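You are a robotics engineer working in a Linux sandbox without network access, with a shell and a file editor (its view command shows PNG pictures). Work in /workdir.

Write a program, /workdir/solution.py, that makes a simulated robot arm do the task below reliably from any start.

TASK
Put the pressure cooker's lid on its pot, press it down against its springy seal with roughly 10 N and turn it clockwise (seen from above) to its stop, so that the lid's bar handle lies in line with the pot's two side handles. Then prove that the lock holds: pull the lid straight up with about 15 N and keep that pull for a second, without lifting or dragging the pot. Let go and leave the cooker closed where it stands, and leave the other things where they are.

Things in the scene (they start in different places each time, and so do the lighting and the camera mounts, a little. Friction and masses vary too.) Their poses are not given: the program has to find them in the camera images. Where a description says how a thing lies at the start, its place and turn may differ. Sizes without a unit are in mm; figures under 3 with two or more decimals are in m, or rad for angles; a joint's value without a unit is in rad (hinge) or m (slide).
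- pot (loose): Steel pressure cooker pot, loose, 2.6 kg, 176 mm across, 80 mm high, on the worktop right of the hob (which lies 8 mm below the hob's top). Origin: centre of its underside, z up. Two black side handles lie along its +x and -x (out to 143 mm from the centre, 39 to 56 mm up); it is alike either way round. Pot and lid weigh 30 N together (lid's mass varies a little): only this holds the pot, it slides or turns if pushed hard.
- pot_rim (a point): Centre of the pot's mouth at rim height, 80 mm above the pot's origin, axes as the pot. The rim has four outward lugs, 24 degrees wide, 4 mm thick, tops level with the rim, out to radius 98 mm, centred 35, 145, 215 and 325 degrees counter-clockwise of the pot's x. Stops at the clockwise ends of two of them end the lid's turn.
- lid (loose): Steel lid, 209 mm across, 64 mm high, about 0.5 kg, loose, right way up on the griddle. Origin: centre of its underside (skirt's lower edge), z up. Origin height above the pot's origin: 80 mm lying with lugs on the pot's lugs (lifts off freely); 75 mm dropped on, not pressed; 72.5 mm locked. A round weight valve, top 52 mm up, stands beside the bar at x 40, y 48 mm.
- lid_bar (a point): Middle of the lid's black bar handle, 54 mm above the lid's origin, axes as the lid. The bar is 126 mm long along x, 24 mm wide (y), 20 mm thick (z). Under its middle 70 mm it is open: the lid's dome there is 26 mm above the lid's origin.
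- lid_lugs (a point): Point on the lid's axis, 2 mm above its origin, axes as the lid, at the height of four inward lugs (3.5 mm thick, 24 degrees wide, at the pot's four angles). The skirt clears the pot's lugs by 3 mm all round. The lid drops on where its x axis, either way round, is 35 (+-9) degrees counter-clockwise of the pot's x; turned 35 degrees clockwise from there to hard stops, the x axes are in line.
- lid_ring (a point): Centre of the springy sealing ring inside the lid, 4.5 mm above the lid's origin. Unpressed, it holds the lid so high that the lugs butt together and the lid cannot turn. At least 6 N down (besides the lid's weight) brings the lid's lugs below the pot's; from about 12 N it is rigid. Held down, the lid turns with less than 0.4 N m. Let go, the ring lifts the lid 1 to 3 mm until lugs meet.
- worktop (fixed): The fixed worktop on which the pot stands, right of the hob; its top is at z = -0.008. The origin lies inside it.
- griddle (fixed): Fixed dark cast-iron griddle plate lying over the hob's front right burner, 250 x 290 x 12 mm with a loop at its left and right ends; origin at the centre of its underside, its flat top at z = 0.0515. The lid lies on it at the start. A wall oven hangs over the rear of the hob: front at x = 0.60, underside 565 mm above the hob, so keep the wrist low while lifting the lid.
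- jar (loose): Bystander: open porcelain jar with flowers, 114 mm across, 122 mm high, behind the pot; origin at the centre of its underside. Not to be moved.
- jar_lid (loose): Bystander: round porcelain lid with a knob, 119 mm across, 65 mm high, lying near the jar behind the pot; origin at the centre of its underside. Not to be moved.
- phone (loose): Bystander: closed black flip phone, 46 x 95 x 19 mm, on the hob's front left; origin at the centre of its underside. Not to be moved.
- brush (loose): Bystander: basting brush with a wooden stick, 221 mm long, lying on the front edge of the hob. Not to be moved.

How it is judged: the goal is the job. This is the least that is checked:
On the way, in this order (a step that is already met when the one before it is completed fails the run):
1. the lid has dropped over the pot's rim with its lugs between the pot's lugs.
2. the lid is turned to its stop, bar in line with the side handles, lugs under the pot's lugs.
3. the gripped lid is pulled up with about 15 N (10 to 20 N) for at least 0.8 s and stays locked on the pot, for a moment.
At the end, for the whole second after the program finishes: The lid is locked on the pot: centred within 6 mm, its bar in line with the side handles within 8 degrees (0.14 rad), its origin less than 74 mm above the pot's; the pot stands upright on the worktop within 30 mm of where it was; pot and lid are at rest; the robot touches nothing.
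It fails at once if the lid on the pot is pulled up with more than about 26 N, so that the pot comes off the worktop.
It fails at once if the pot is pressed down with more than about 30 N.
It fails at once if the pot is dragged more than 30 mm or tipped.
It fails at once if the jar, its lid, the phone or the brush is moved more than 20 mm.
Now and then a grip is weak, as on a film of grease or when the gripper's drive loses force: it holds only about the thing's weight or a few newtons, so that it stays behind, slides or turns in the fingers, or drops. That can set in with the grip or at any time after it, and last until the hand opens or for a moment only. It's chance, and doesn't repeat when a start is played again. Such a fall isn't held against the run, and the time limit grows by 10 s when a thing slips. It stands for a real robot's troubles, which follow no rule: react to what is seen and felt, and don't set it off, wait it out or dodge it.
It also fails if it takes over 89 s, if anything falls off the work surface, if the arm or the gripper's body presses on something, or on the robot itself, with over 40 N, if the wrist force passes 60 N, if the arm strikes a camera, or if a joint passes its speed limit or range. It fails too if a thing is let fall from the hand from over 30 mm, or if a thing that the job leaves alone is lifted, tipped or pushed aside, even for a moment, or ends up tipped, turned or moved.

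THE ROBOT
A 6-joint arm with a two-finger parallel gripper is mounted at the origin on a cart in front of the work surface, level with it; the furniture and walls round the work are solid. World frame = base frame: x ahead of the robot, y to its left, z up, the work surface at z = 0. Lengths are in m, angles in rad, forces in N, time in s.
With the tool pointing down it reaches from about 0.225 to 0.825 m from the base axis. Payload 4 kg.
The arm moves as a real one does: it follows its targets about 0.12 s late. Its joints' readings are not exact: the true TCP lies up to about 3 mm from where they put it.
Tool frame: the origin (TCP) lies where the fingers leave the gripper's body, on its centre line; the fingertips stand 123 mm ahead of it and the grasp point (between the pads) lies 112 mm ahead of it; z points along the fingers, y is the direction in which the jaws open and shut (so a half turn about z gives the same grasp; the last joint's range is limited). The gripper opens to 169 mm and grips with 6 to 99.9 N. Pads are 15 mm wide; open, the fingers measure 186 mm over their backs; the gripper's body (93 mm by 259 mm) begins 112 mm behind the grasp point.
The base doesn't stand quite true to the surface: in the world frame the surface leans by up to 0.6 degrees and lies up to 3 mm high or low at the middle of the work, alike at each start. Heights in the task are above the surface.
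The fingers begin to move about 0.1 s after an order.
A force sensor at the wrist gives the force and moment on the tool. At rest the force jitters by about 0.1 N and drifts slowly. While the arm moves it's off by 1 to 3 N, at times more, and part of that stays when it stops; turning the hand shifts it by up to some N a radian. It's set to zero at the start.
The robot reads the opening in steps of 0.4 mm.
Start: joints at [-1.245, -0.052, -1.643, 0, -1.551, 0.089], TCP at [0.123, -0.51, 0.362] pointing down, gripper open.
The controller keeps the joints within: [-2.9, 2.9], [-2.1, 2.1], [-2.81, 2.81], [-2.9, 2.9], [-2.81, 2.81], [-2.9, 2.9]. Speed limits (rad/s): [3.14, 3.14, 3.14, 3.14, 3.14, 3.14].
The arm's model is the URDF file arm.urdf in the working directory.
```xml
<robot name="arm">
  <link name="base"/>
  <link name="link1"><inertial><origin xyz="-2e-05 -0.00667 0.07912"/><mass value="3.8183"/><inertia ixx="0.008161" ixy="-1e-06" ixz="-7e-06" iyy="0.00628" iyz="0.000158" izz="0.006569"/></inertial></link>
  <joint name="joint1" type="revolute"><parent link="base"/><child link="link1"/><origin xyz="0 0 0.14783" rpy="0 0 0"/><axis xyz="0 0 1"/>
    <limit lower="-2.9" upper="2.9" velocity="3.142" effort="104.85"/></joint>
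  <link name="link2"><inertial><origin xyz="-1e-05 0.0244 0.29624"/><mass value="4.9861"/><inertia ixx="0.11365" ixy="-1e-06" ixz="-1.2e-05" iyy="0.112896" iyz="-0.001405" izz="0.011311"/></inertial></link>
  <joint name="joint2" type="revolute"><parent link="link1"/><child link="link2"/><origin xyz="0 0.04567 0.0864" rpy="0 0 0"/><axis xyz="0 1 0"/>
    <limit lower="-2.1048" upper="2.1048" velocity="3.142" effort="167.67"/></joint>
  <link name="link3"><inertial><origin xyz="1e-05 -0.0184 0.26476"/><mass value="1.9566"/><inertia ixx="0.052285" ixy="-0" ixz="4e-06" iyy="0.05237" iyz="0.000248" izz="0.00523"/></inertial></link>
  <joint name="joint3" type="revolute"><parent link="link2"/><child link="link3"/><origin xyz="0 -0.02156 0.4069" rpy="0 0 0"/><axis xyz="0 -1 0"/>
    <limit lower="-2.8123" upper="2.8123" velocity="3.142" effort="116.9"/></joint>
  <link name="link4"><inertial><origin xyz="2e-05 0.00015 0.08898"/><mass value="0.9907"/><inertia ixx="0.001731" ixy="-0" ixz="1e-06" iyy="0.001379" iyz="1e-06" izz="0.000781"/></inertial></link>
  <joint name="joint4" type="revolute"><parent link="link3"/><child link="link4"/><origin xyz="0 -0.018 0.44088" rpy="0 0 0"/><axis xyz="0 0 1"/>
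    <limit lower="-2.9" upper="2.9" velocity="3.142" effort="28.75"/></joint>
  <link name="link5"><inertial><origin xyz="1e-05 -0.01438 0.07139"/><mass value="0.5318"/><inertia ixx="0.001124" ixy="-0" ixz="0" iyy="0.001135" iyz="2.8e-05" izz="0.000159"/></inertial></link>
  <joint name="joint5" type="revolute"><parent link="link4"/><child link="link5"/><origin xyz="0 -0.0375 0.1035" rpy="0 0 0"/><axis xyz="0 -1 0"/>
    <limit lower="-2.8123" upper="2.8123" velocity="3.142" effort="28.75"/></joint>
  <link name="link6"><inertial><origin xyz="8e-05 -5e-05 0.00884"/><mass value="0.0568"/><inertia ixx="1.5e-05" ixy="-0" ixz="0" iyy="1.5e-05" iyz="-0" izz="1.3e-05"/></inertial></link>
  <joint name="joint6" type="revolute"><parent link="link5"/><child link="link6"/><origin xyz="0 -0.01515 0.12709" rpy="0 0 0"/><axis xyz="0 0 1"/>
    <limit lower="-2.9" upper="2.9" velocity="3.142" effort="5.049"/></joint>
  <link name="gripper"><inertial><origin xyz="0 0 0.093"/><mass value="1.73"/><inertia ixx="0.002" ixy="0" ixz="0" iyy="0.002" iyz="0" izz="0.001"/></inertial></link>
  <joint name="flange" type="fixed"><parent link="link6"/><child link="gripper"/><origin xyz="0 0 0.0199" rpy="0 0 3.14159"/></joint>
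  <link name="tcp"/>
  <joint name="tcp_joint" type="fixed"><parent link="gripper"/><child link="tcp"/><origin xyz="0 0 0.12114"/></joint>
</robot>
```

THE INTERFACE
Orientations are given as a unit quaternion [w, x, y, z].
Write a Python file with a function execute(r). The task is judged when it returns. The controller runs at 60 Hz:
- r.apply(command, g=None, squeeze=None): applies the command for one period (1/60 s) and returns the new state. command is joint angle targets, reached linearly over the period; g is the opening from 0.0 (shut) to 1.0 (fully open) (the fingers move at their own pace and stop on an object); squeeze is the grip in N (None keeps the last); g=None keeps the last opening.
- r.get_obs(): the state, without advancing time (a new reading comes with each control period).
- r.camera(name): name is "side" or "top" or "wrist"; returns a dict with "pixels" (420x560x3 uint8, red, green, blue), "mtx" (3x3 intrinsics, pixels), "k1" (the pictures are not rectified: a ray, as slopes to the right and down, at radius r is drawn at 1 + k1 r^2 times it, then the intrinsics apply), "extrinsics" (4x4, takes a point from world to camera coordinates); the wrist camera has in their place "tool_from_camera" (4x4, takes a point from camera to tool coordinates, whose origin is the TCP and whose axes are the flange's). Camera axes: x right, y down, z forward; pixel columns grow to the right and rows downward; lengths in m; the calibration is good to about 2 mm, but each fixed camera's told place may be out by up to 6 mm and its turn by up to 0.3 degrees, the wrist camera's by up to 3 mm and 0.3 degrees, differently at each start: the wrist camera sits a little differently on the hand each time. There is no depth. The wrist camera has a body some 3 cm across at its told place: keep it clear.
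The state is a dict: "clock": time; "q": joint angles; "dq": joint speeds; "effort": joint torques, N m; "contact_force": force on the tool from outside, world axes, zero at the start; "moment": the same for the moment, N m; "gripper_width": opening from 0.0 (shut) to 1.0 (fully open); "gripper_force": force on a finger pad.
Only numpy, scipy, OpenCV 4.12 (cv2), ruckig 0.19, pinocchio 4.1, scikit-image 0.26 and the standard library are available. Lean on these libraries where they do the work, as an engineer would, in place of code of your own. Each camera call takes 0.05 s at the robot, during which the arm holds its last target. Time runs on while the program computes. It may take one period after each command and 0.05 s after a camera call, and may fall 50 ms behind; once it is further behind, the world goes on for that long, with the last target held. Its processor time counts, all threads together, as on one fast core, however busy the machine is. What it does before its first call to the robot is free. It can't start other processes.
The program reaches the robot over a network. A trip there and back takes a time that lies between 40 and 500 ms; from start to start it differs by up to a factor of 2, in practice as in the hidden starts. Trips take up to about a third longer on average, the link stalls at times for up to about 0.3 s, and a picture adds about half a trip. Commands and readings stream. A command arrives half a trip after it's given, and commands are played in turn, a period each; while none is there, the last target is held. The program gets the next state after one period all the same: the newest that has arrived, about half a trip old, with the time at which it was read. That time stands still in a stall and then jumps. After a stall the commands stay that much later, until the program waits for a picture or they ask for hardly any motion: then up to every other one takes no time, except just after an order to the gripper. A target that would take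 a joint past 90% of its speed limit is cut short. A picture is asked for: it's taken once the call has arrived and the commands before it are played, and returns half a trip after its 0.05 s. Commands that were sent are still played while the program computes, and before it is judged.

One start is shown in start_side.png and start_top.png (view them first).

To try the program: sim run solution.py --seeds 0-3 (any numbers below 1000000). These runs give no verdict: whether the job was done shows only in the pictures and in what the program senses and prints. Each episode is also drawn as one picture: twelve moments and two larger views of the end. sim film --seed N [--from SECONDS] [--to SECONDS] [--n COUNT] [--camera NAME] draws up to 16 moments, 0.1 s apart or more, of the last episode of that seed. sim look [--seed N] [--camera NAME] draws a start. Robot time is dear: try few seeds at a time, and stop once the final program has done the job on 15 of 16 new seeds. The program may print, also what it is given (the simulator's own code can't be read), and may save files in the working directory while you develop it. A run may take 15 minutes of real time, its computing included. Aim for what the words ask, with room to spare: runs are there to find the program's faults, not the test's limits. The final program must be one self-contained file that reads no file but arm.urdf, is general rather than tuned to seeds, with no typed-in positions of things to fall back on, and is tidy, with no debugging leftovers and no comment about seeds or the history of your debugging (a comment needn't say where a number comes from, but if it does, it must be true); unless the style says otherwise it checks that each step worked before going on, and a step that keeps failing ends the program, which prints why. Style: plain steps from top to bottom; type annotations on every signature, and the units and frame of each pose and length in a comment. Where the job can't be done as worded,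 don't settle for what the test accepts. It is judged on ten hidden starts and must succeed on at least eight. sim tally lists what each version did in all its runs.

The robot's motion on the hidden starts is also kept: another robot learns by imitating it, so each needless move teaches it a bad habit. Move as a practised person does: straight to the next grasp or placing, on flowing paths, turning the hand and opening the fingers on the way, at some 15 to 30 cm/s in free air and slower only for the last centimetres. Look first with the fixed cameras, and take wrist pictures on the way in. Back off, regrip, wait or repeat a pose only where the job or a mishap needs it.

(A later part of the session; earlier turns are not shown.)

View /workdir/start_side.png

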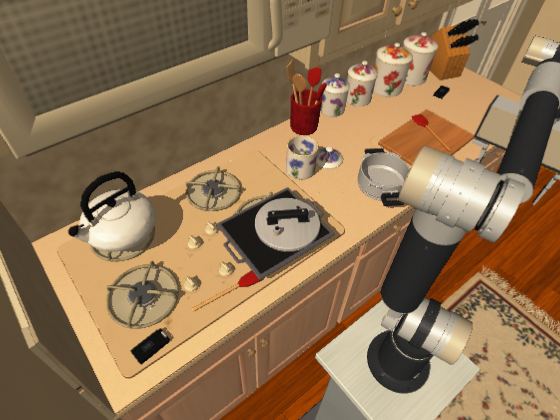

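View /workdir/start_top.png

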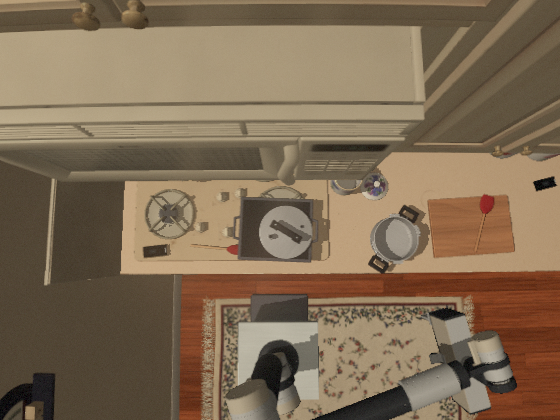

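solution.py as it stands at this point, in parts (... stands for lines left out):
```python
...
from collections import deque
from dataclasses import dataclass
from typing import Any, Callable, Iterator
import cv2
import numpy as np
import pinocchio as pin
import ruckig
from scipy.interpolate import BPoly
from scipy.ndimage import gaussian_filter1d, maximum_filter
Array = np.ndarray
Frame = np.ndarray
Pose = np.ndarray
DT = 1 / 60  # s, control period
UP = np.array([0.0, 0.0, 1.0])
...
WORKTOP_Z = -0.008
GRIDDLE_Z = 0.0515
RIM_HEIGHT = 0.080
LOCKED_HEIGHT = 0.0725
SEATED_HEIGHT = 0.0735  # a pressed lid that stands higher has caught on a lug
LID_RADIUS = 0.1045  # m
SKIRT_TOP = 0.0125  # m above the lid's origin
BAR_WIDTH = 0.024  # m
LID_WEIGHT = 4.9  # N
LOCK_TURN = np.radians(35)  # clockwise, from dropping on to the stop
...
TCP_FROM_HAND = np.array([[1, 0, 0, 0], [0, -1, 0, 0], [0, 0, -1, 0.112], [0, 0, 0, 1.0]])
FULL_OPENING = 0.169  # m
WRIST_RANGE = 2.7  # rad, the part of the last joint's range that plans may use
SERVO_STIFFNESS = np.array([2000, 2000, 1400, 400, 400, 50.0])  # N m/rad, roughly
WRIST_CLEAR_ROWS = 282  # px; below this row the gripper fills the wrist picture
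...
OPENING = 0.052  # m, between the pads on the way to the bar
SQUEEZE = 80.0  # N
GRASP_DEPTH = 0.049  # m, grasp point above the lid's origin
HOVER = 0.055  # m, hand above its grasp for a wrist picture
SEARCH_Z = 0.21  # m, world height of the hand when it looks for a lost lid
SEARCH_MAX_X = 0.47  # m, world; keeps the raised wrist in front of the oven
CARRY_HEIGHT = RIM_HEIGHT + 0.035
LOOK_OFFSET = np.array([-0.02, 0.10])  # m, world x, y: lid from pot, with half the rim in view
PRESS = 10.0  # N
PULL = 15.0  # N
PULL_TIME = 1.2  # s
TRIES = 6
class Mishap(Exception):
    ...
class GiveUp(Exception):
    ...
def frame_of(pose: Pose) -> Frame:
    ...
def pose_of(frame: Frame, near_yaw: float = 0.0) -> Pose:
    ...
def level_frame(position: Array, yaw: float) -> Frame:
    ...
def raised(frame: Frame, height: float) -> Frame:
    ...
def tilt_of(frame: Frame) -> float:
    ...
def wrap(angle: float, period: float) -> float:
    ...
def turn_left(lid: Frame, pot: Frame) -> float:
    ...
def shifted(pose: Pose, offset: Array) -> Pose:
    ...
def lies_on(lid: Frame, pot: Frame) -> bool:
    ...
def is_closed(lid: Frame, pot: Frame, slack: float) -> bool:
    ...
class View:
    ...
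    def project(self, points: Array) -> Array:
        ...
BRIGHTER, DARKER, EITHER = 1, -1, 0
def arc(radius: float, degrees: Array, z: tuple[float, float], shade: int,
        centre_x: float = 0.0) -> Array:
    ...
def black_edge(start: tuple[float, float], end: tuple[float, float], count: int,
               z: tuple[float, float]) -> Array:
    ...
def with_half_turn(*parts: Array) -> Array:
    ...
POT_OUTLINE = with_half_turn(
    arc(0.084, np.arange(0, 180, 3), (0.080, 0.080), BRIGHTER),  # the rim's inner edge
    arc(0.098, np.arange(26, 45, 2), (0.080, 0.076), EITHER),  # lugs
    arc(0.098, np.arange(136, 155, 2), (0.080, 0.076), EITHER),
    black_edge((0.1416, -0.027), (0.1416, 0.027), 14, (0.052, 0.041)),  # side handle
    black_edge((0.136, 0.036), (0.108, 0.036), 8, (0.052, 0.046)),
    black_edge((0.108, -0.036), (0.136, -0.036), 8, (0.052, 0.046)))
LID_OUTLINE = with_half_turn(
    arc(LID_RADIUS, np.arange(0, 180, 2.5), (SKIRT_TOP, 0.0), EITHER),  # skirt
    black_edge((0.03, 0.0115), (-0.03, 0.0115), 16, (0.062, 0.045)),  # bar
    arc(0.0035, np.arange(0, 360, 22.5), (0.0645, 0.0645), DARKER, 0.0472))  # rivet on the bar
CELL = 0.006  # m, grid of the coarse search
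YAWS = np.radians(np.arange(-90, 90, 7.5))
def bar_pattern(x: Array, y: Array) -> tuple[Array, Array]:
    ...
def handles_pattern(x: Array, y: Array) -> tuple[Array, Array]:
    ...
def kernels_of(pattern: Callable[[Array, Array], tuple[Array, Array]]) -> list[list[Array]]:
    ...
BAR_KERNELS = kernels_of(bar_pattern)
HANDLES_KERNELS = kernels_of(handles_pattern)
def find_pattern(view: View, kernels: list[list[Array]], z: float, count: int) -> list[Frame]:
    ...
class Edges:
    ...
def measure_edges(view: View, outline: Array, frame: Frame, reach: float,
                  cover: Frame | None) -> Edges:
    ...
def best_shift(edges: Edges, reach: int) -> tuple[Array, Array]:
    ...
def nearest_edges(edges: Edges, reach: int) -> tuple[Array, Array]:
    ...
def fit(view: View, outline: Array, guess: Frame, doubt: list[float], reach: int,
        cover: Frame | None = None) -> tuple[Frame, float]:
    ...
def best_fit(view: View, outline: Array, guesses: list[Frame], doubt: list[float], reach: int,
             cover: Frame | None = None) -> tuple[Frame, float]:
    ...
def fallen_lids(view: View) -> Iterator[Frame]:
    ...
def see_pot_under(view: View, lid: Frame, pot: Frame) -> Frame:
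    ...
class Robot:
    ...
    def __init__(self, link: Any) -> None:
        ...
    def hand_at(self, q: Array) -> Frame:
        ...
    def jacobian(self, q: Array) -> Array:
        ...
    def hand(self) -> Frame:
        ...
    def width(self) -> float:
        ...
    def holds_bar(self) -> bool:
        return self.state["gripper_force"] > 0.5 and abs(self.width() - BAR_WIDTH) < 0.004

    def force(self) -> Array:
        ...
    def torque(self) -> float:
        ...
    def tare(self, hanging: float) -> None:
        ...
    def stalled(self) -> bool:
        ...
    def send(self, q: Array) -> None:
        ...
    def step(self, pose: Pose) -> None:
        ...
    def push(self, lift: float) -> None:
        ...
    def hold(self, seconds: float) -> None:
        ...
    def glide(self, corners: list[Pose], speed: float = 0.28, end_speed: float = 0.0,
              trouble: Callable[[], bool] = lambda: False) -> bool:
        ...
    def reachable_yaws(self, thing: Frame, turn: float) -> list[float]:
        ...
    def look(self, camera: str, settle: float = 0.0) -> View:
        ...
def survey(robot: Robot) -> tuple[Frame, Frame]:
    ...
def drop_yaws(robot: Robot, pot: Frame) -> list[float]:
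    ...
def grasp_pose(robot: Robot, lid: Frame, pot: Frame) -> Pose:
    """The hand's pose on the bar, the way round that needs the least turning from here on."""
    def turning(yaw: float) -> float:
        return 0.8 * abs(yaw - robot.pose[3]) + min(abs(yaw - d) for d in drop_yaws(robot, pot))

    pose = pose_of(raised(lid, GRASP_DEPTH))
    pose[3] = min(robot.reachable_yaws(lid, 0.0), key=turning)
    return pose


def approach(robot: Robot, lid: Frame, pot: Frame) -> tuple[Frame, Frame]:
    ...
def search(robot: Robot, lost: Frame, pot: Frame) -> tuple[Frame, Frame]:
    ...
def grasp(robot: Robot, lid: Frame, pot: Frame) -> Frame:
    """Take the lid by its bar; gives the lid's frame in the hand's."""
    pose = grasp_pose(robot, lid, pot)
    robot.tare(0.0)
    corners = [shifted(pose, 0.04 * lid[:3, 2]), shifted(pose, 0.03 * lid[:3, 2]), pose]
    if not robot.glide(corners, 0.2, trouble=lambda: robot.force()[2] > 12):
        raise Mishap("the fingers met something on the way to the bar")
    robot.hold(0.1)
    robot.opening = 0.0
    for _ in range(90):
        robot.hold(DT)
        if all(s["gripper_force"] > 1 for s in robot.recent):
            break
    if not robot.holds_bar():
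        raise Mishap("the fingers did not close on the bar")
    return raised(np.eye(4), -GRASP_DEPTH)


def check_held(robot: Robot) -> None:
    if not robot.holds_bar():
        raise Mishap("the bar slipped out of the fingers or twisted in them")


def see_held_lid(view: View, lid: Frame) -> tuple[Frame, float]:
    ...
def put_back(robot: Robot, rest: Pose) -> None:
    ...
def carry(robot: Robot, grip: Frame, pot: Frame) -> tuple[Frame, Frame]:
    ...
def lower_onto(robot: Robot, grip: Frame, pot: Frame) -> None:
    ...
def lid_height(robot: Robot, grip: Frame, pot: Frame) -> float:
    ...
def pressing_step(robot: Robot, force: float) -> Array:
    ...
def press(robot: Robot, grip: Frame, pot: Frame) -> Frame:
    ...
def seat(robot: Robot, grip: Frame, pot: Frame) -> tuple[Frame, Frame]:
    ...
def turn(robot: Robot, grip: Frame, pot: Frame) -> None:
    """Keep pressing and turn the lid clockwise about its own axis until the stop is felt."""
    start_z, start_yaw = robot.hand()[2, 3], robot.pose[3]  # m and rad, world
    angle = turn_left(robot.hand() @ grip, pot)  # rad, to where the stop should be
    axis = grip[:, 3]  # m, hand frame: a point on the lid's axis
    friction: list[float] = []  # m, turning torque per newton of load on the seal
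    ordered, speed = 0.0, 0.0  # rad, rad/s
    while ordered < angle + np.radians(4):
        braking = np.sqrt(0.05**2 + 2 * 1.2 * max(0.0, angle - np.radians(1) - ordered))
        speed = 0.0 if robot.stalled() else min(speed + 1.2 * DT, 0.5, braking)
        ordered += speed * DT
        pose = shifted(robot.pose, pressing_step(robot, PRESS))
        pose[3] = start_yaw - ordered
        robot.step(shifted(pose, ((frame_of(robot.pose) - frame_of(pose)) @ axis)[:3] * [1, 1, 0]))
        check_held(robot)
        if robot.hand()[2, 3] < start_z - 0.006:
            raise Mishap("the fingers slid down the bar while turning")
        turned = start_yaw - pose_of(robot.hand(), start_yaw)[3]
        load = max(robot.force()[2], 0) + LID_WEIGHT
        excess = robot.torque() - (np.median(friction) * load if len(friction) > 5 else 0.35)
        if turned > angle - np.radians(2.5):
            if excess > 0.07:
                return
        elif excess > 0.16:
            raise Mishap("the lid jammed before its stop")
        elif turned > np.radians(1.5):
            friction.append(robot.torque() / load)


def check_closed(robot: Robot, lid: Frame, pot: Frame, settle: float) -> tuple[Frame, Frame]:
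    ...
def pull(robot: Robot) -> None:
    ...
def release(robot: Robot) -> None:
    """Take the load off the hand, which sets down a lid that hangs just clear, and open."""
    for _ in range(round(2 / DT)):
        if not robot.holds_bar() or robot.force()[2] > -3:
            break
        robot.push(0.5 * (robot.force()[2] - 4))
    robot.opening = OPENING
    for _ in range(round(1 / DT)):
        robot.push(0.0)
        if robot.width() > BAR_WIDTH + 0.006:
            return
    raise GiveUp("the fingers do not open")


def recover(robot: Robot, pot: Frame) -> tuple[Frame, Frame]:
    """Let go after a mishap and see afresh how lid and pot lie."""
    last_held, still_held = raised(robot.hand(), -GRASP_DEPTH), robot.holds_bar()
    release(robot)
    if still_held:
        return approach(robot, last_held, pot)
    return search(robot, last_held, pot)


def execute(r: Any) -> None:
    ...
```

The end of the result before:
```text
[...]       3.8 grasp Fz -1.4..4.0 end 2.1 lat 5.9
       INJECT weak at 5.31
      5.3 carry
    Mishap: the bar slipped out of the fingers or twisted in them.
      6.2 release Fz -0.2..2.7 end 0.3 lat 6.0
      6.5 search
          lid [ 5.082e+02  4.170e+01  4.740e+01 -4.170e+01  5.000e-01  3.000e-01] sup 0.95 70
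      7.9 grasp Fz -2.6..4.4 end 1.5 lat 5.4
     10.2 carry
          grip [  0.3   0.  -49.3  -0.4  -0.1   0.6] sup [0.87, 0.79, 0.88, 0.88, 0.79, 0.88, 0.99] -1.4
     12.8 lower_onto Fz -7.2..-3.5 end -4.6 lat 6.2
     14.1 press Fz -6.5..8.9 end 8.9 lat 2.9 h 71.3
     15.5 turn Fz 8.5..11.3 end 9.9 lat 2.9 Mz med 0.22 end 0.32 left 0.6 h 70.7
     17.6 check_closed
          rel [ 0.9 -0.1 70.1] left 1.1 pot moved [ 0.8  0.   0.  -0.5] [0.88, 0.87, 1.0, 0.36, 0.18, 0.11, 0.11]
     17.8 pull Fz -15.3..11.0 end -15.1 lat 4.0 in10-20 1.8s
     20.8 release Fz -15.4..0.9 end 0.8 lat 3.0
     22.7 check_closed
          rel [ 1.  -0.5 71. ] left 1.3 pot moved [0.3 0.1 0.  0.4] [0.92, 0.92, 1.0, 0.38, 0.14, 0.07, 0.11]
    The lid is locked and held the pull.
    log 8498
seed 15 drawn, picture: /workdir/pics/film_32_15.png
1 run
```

```bash
cd /workdir; cat > ed.py <<'E'
s=open('solution.py').read()
def rep(a,b):
    global s
    assert s.count(a)==1,a
    s=s.replace(a,b)
rep("> 0.5 and abs(self.width() - BAR_WIDTH) < 0.004\n","> 0.5 and self.width() > BAR_WIDTH - 0.004\n")
rep('''    if not robot.holds_bar():
        raise Mishap("the fingers did not close on the bar")''','''    if not robot.holds_bar() or robot.width() > BAR_WIDTH + 0.004:
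        raise Mishap("the fingers did not close on the bar")''')
rep("the bar slipped out of the fingers or twisted in them","the bar slipped out of the fingers")
rep('''        if robot.hand()[2, 3] < start_z - 0.006:
            raise Mishap("the fingers slid down the bar while turning")''','''        if robot.hand()[2, 3] < start_z - 0.006 or robot.width() > BAR_WIDTH + 0.002:
            raise Mishap("the bar slid or twisted in the fingers while turning")''')
rep('''    pose[3] = min(robot.reachable_yaws(lid, 0.0), key=turning)
''','''    off_line = wrap(pose[3] - robot.pose[3], np.pi)  # rad
    if abs(off_line) < 0.15 or lies_on(lid, pot):
        pose[3] = robot.pose[3] + off_line
    else:
        pose[3] = min(robot.reachable_yaws(lid, 0.0), key=turning)
''')
rep('''    last_held, still_held = raised(robot.hand(), -GRASP_DEPTH), robot.holds_bar()
    release(robot)
    if still_held:
        return approach(robot, last_held, pot)
    return search(robot, last_held, pot)
''','''    still_held = robot.holds_bar()
    release(robot)
    last_held = raised(robot.hand(), -GRASP_DEPTH)
    if still_held:
        return approach(robot, last_held, pot)
    return search(robot, last_held, pot)
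''')
rep('''        robot.push(0.0)
        if robot.width() > BAR_WIDTH + 0.006:''','''        robot.push(0.0)
        if robot.width() > OPENING - 0.015:''')
open('solution.py','w').write(s)
E
python3 ed.py; awk 'length>100{print FILENAME":"FNR": "length}' solution.py; sed -n '/^# -* robot/,$p' solution.py
```

```text
solution.py:121: 101
solution.py:479: 101
solution.py:598: 101
# ---------------------------------------------------------------- robot

class Robot:
    """The arm, commanded by the Pose of its hand."""

    def __init__(self, link: Any) -> None:
        self.link = link
        self.model = pin.buildModelFromUrdf("arm.urdf")
        self.data = self.model.createData()
        self.tcp = self.model.getFrameId("tcp")
        self.state = link.get_obs()
        self.q = np.array(self.state["q"])  # rad, last joint targets
        self.pose = pose_of(self.hand_at(self.q))  # last target of the hand
        self.opening = FULL_OPENING  # m, last order to the fingers
        self.recent = deque([self.state], maxlen=8)
        self.zero = np.zeros(3)  # N, world axes: the force reading with nothing in the hand
        self.torque_zero = 0.0  # N m
        self.camera_shift = 0.0  # m, along the hand's y: the wrist camera from its told place

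    def hand_at(self, q: Array) -> Frame:
        pin.framesForwardKinematics(self.model, self.data, q)
        return self.data.oMf[self.tcp].homogeneous @ TCP_FROM_HAND

    def jacobian(self, q: Array) -> Array:
        return pin.computeFrameJacobian(self.model, self.data, q, self.tcp, pin.LOCAL_WORLD_ALIGNED)

    def hand(self) -> Frame:
        """Where the joints' readings put the hand."""
        return self.hand_at(self.state["q"])

    def width(self) -> float:
        return self.state["gripper_width"] * FULL_OPENING

    def holds_bar(self) -> bool:
        return self.state["gripper_force"] > 0.5 and self.width() > BAR_WIDTH - 0.004

    def force(self) -> Array:
        """Force on the hand (N, world axes): z is positive when the hand presses down."""
        return np.median([s["contact_force"] for s in list(self.recent)[-3:]], 0) - self.zero

    def torque(self) -> float:
        """Moment on the hand about world z (N m), positive against a clockwise turn."""
        return np.median([s["moment"][2] for s in list(self.recent)[-3:]]) - self.torque_zero

    def tare(self, hanging: float) -> None:
        """Zero the sensor while the arm rests and carries a weight of hanging (N)."""
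        self.zero = np.mean([s["contact_force"] for s in self.recent], 0) + hanging * UP
        self.torque_zero = np.mean([s["moment"][2] for s in self.recent])

    def stalled(self) -> bool:
        return self.recent[-min(4, len(self.recent))]["clock"] == self.state["clock"]

    def send(self, q: Array) -> None:
        self.q = q
        self.state = self.link.apply(q, self.opening / FULL_OPENING, SQUEEZE)
        self.recent.append(self.state)

    def step(self, pose: Pose) -> None:
        """Aim the hand at a nearby pose for one period."""
        goal, q = frame_of(pose) @ TCP_FROM_HAND, self.q
        for _ in range(3):
            now = self.hand_at(q) @ TCP_FROM_HAND
            error = np.r_[goal[:3, 3] - now[:3, 3], pin.log3(goal[:3, :3] @ now[:3, :3].T)]
            q = q + np.linalg.solve(self.jacobian(q), error)
        if (abs(q) > self.model.upperPositionLimit - 0.02).any() or abs(q - self.q).max() > 0.06:
            raise GiveUp("the hand's path leaves the arm's reach")
        self.pose = pose
        self.send(q)

    def push(self, lift: float) -> None:
        """For one period, ask the servos for lift (N) more, upward, from where the joints are.

        The servos integrate their error, so against a rigid thing a fixed target would
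        let the force run away. With lift = 0 it stays as it is.
        """
        q = np.array(self.state["q"])
        target = q + self.jacobian(q)[2] * lift / SERVO_STIFFNESS
        self.send(self.q + 0.25 * (target - self.q))
        self.pose = pose_of(self.hand_at(self.q), self.pose[3])

    def hold(self, seconds: float) -> None:
        for _ in range(round(seconds / DT)):
            self.send(self.q)

    def glide(self, corners: list[Pose], speed: float = 0.28, end_speed: float = 0.0,
              trouble: Callable[[], bool] = lambda: False) -> bool:
        """Move to the last pose on a Bezier curve (speeds in m/s); brake and fail on trouble."""
        curve = BPoly(np.array([self.pose, *corners])[:, None], [0, 1])
        u = np.linspace(0, 1, 400)
        # Turns of the hand and bends of the path count as way (m) too, which slows them down.
        chords = np.diff(curve(u), axis=0) * [1, 1, 1, 0.16, 0.25, 0.25]
        lengths = np.linalg.norm(chords, axis=1) + 1e-9
        bends = np.linalg.norm(np.gradient(chords / lengths[:, None], axis=0), axis=1)
        way = np.r_[0, np.cumsum(np.hypot(lengths, 0.025 * gaussian_filter1d(bends, 20)))]
        timer, plan = ruckig.Ruckig(1, DT), ruckig.InputParameter(1)
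        now = ruckig.OutputParameter(1)
        plan.target_position, plan.target_velocity = [way[-1]], [end_speed]
        plan.max_velocity, plan.max_acceleration, plan.max_jerk = [speed], [0.6], [3.0]
        fine, result = True, ruckig.Result.Working
        while result == ruckig.Result.Working:
            result = timer.update(plan, now)
            now.pass_to_input(plan)
            self.step(curve(np.interp(now.new_position[0], way, u)))
            if fine and trouble():
                fine = False
                plan.control_interface = ruckig.ControlInterface.Velocity
                plan.target_velocity, plan.max_acceleration, plan.max_jerk = [0.0], [1.5], [15.0]
        return fine

    def reachable_yaws(self, thing: Frame, turn: float) -> list[float]:
        """Hand yaws along the thing's x, either way round, that leave room for a clockwise turn."""
        bearing = np.arctan2(thing[1, 3], thing[0, 3]) + 0.08  # rad, about the first joint's angle
        yaws = pose_of(thing)[3] + np.pi * np.arange(-2, 3)
        return [yaw for yaw in yaws if -WRIST_RANGE < bearing - yaw < WRIST_RANGE - turn]

    def look(self, camera: str, settle: float = 0.0) -> View:
        self.hold(settle)
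        shot = self.link.camera(camera)
        self.state = self.link.get_obs()
        pixels = np.float32(shot["pixels"])
        if camera != "wrist":
            return View(pixels, shot["mtx"], shot["k1"], shot["extrinsics"], len(pixels))
        mount = level_frame(np.array([0, self.camera_shift, 0]), 0.0) @ TCP_FROM_HAND
        eye = self.hand() @ mount @ shot["tool_from_camera"]
        return View(pixels, shot["mtx"], shot["k1"], np.linalg.inv(eye), WRIST_CLEAR_ROWS)


# ---------------------------------------------------------------- steps

def survey(robot: Robot) -> tuple[Frame, Frame]:
    """Find the lid and the pot in the top picture, to about 15 mm."""
    doubt = [0.02, 0.02, 0.002, 0.003, 0.003, 0.1]
    for _ in range(2):
        view = robot.look("top")
        bars = find_pattern(view, BAR_KERNELS, GRIDDLE_Z + 0.06, 4)
        handles = find_pattern(view, HANDLES_KERNELS, WORKTOP_Z + 0.05, 4)
        lid, lid_support = best_fit(view, LID_OUTLINE, [raised(f, -0.06) for f in bars], doubt, 2)
        pot, pot_support = best_fit(view, POT_OUTLINE, [raised(f, -0.05) for f in handles], doubt, 2)
        if min(lid_support, pot_support) > 0.6:
            return lid, pot
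    raise GiveUp("the top camera does not show both the lid and the pot")


def drop_yaws(robot: Robot, pot: Frame) -> list[float]:
    """The hand's yaws (rad, world) at which the lid can be dropped on and then locked."""
    return robot.reachable_yaws(pot @ level_frame(np.zeros(3), LOCK_TURN), LOCK_TURN + 0.05)


def grasp_pose(robot: Robot, lid: Frame, pot: Frame) -> Pose:
    """The hand's pose on the bar, the way round that needs the least turning from here on."""
    def turning(yaw: float) -> float:
        return 0.8 * abs(yaw - robot.pose[3]) + min(abs(yaw - d) for d in drop_yaws(robot, pot))

    pose = pose_of(raised(lid, GRASP_DEPTH))
    off_line = wrap(pose[3] - robot.pose[3], np.pi)  # rad
    if abs(off_line) < 0.15 or lies_on(lid, pot):
        pose[3] = robot.pose[3] + off_line
    else:
        pose[3] = min(robot.reachable_yaws(lid, 0.0), key=turning)
    return pose


def approach(robot: Robot, lid: Frame, pot: Frame) -> tuple[Frame, Frame]:
    """Go to just above the lid and measure it with the wrist camera; gives lid and pot."""
    hover = shifted(grasp_pose(robot, lid, pot), HOVER * UP)
    robot.opening = OPENING
    robot.glide([hover])
    view = robot.look("wrist", 0.15)
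    guesses = [raised(lid, height) for height in (0.0, -0.01, 0.01)]
    found, support = best_fit(view, LID_OUTLINE, guesses, [0.02] * 5 + [0.1], 24)
    if support < 0.75:
        return search(robot, lid, pot)
    return found, see_pot_under(view, found, pot)


def search(robot: Robot, lost: Frame, pot: Frame) -> tuple[Frame, Frame]:
    """Rise above the place where the lid was last known to be, and find it however it lies."""
    for aside in (0.0, -0.13, 0.13):  # m, world y
        yaw = robot.pose[3]
        x, y = lost[:2, 3] + [0, aside] - 0.04 * np.array([np.cos(yaw), np.sin(yaw)])
        overview = np.array([min(x, SEARCH_MAX_X), y, SEARCH_Z, yaw, 0, 0])
        clear = shifted(robot.pose, max(0.0, SEARCH_Z - 0.02 - robot.pose[2]) * UP)
        robot.glide([clear, clear, overview])
        view = robot.look("wrist", 0.15)
        lid, support = lost, 0.0
        for guess in fallen_lids(view):
            found, share = fit(view, LID_OUTLINE, guess, [0.03] * 3 + [0.2] * 3, 10)
            if share > support:
                lid, support = found, share
            if support > 0.85:
                break
        if support > 0.77 and tilt_of(lid) < 0.7:
            return lid, see_pot_under(view, lid, pot)
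    raise GiveUp("the lid cannot be found the right way up")


def grasp(robot: Robot, lid: Frame, pot: Frame) -> Frame:
    """Take the lid by its bar; gives the lid's frame in the hand's."""
    pose = grasp_pose(robot, lid, pot)
    robot.tare(0.0)
    corners = [shifted(pose, 0.04 * lid[:3, 2]), shifted(pose, 0.03 * lid[:3, 2]), pose]
    if not robot.glide(corners, 0.2, trouble=lambda: robot.force()[2] > 12):
        raise Mishap("the fingers met something on the way to the bar")
    robot.hold(0.1)
    robot.opening = 0.0
    for _ in range(90):
        robot.hold(DT)
        if all(s["gripper_force"] > 1 for s in robot.recent):
            break
    if not robot.holds_bar() or robot.width() > BAR_WIDTH + 0.004:
        raise Mishap("the fingers did not close on the bar")
    return raised(np.eye(4), -GRASP_DEPTH)


def check_held(robot: Robot) -> None:
    if not robot.holds_bar():
        raise Mishap("the bar slipped out of the fingers")


def see_held_lid(view: View, lid: Frame) -> tuple[Frame, float]:
    """Fit a lid that may have slid down the pads or pivoted between them."""
    slips = [frame_of(np.array([0, 0, -drop, 0, 0, pitch]))
             for drop in (0.0, 0.01) for pitch in (0.0, -0.15, 0.15)]
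    guesses = [raised(raised(lid, GRASP_DEPTH) @ slip, -GRASP_DEPTH) for slip in slips]
    return best_fit(view, LID_OUTLINE, guesses, [0.01, 0.01, 0.01, 0.003, 0.1, 0.01], 8)


def put_back(robot: Robot, rest: Pose) -> None:
    """Return the held lid to where it was taken; rest is the hand's pose there."""
    above = shifted(rest, (robot.pose[2] - rest[2]) * UP)
    robot.glide([above, above, shifted(rest, 0.02 * UP)], 0.2, 0.012, lambda: not robot.holds_bar())
    while robot.holds_bar() and robot.force()[2] < 0 and robot.pose[2] > rest[2] - 0.005:
        robot.step(shifted(robot.pose, pressing_step(robot, PRESS)))


def carry(robot: Robot, grip: Frame, pot: Frame) -> tuple[Frame, Frame]:
    """Bring the lid to beside the pot and measure grip and pot in one wrist picture.

    The camera's own error is then the same for both and drops out of the placing.
    """
    rest, goal = robot.pose, np.zeros(6)
    goal[:3] = pot[:3, 3] + [*LOOK_OFFSET, CARRY_HEIGHT + GRASP_DEPTH]
    goal[3] = min(drop_yaws(robot, pot), key=lambda yaw: abs(yaw - rest[3]))
    uphill = -0.1 * frame_of(rest)[:2, 2]  # m, world x, y: draws a leaning lid's low edge clear
    top = np.array([*(rest[:2] + uphill), max(goal[2], rest[2] + 0.03), rest[3], 0, 0])
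    robot.glide([top, top, 0.75 * top + 0.25 * goal, goal], trouble=lambda: not robot.holds_bar())
    check_held(robot)
    view = robot.look("wrist", 0.3)
    check_held(robot)
    robot.tare(LID_WEIGHT)
    hand = robot.hand()
    lid, lid_support = see_held_lid(view, hand @ grip)
    pot, pot_support = fit(view, POT_OUTLINE, pot, [0.02, 0.02, 0.008, 0.003, 0.003, 0.05], 24, lid)
    if min(lid_support, pot_support) < 0.6:
        put_back(robot, rest)
        raise Mishap("the wrist camera does not show both the held lid and the pot")
    # The jaws centre the bar, so whatever the picture shows of it to one side is the camera's error.
    aside = (np.linalg.inv(hand) @ lid)[1, 3]  # m, along the hand's y
    robot.camera_shift -= aside
    correction = level_frame(-aside * hand[:3, 1], 0.0)
    return np.linalg.inv(hand) @ correction @ lid, correction @ pot


def lower_onto(robot: Robot, grip: Frame, pot: Frame) -> None:
    """Bring the lid, level and with its lugs over the gaps, to just above the rim."""
    yaw = robot.pose[3] + wrap(pose_of(pot)[3] + LOCK_TURN - robot.pose[3], np.pi)
    lid = level_frame(pot[:3, 3] + (RIM_HEIGHT + 0.004) * UP, yaw)
    low = pose_of(lid @ np.linalg.inv(grip), yaw)
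    corners = [shifted(low, 0.032 * UP), shifted(low, 0.022 * UP), low]
    robot.glide(corners, 0.2, 0.012, lambda: not robot.holds_bar() or robot.force()[2] > 5)
    check_held(robot)


def lid_height(robot: Robot, grip: Frame, pot: Frame) -> float:
    """The lid's origin above the pot's (m), provided the lid has not slid in the fingers."""
    return (robot.hand() @ grip)[2, 3] - pot[2, 3]


def pressing_step(robot: Robot, force: float) -> Array:
    """The hand's move (m, world axes) for this period, to press down with force (N)."""
    if robot.stalled():
        return np.zeros(3)
    return np.clip(0.001 * (robot.force()[2] - force), -0.012, 0.012) * DT * UP


def press(robot: Robot, grip: Frame, pot: Frame) -> Frame:
    """Press the lid against the seal; gives the grip, seen afresh if the hand stops too high."""
    deadline = robot.state["clock"] + 6
    while robot.force()[2] < PRESS - 1.5:
        robot.step(shifted(robot.pose, pressing_step(robot, PRESS + 1.5)))
        check_held(robot)
        if lid_height(robot, grip, pot) < LOCKED_HEIGHT - 0.008:
            raise Mishap("the fingers slid down the bar while pressing")
        if robot.state["clock"] > deadline:
            raise Mishap("the pressing force did not build up")
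    if lid_height(robot, grip, pot) < SEATED_HEIGHT:
        return grip
    view = robot.look("wrist", 0.1)
    lid, support = see_held_lid(view, robot.hand() @ grip)
    if support < 0.6:
        raise Mishap("the wrist camera does not show the held lid")
    return np.linalg.inv(robot.hand()) @ lid


def seat(robot: Robot, grip: Frame, pot: Frame) -> tuple[Frame, Frame]:
    """Get the held lid over the rim and pressed down; gives the grip and the pot as last seen."""
    for attempt in range(3):
        if attempt > 0 or not lies_on(robot.hand() @ grip, pot):
            grip, pot = carry(robot, grip, pot)
            lower_onto(robot, grip, pot)
        grip = press(robot, grip, pot)
        if lid_height(robot, grip, pot) < SEATED_HEIGHT:
            return grip, pot
        print("The lid has caught on the rim.")
    raise Mishap("the lid does not drop over the rim")


def turn(robot: Robot, grip: Frame, pot: Frame) -> None:
    """Keep pressing and turn the lid clockwise about its own axis until the stop is felt."""
    start_z, start_yaw = robot.hand()[2, 3], robot.pose[3]  # m and rad, world
    angle = turn_left(robot.hand() @ grip, pot)  # rad, to where the stop should be
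    axis = grip[:, 3]  # m, hand frame: a point on the lid's axis
    friction: list[float] = []  # m, turning torque per newton of load on the seal
    ordered, speed = 0.0, 0.0  # rad, rad/s
    while ordered < angle + np.radians(4):
        braking = np.sqrt(0.05**2 + 2 * 1.2 * max(0.0, angle - np.radians(1) - ordered))
        speed = 0.0 if robot.stalled() else min(speed + 1.2 * DT, 0.5, braking)
        ordered += speed * DT
        pose = shifted(robot.pose, pressing_step(robot, PRESS))
        pose[3] = start_yaw - ordered
        robot.step(shifted(pose, ((frame_of(robot.pose) - frame_of(pose)) @ axis)[:3] * [1, 1, 0]))
        check_held(robot)
        if robot.hand()[2, 3] < start_z - 0.006 or robot.width() > BAR_WIDTH + 0.002:
            raise Mishap("the bar slid or twisted in the fingers while turning")
        turned = start_yaw - pose_of(robot.hand(), start_yaw)[3]
        load = max(robot.force()[2], 0) + LID_WEIGHT
        excess = robot.torque() - (np.median(friction) * load if len(friction) > 5 else 0.35)
        if turned > angle - np.radians(2.5):
            if excess > 0.07:
                return
        elif excess > 0.16:
            raise Mishap("the lid jammed before its stop")
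        elif turned > np.radians(1.5):
            friction.append(robot.torque() / load)


def check_closed(robot: Robot, lid: Frame, pot: Frame, settle: float) -> tuple[Frame, Frame]:
    """See with the wrist camera that the lid is down and in line; gives lid and pot as seen."""
    view = robot.look("wrist", settle)
    guesses = [raised(lid, height) for height in (0.0, 0.006)]
    lid, support = best_fit(view, LID_OUTLINE, guesses, [0.01] * 3 + [0.02] * 2 + [0.1], 10)
    pot = see_pot_under(view, lid, pot)
    if support < 0.6 or not is_closed(lid, pot, np.radians(3.5)):
        raise Mishap("the lid is not seen closed at its stop")
    return lid, pot


def pull(robot: Robot) -> None:
    """Ease off the seal, pull the lid up against the lugs and keep the pull."""
    start_z = robot.hand()[2, 3]  # m, world
    since, extra = None, 0.0  # s, when the pull came up to strength; N
    for _ in range(round(8 / DT)):
        pulling = -robot.force()[2]
        # While the hand presses, the servos do not integrate and need help against joint friction.
        extra = extra + 6 * DT * (not robot.stalled()) if pulling < -4 else 0.0
        robot.push(0.5 * min(PULL + 0.5 - pulling, 20) + min(extra, 6))
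        check_held(robot)
        if robot.hand()[2, 3] > start_z + 0.008:
            raise Mishap("the hand rose under the pull: the grip slid or the lid is not locked")
        if abs(pulling - PULL) > (1.5 if since is None else 3.0):
            since = None
        elif since is None:
            since = robot.state["clock"]
        elif robot.state["clock"] > since + PULL_TIME:
            return
    raise Mishap("the pull did not hold steady")


def release(robot: Robot) -> None:
    """Take the load off the hand, which sets down a lid that hangs just clear, and open."""
    for _ in range(round(2 / DT)):
        if not robot.holds_bar() or robot.force()[2] > -3:
            break
        robot.push(0.5 * (robot.force()[2] - 4))
    robot.opening = OPENING
    for _ in range(round(1 / DT)):
        robot.push(0.0)
        if robot.width() > OPENING - 0.015:
            return
    raise GiveUp("the fingers do not open")


def recover(robot: Robot, pot: Frame) -> tuple[Frame, Frame]:
    """Let go after a mishap and see afresh how lid and pot lie."""
    still_held = robot.holds_bar()
    release(robot)
    last_held = raised(robot.hand(), -GRASP_DEPTH)
    if still_held:
        return approach(robot, last_held, pot)
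    return search(robot, last_held, pot)


def execute(r: Any) -> None:
    robot = Robot(r)
    try:
        lid, pot = survey(robot)
        lid, pot = approach(robot, lid, pot)
        pot[2, 3] = lid[2, 3] - GRIDDLE_Z + WORKTOP_Z  # the worktop's height as the wrist sees it
        for _ in range(TRIES):
            try:
                grip = grasp(robot, lid, pot)
                if not is_closed(lid, pot, np.radians(2)):
                    grip, pot = seat(robot, grip, pot)
                    turn(robot, grip, pot)
                    lid, pot = check_closed(robot, robot.hand() @ grip, pot, 0.0)
                pull(robot)
                release(robot)
                robot.glide([shifted(robot.pose, HOVER * robot.hand()[:3, 2])], 0.2)
                check_closed(robot, lid, pot, 0.15)
                print("The lid is locked and held the pull.")
                return
            except Mishap as mishap:
                print(f"Mishap: {mishap}.")
                lid, pot = recover(robot, pot)
        raise GiveUp(f"{TRIES} tries did not lock the lid")
    except GiveUp as reason:
        print(f"Stopped: {reason}.")
```

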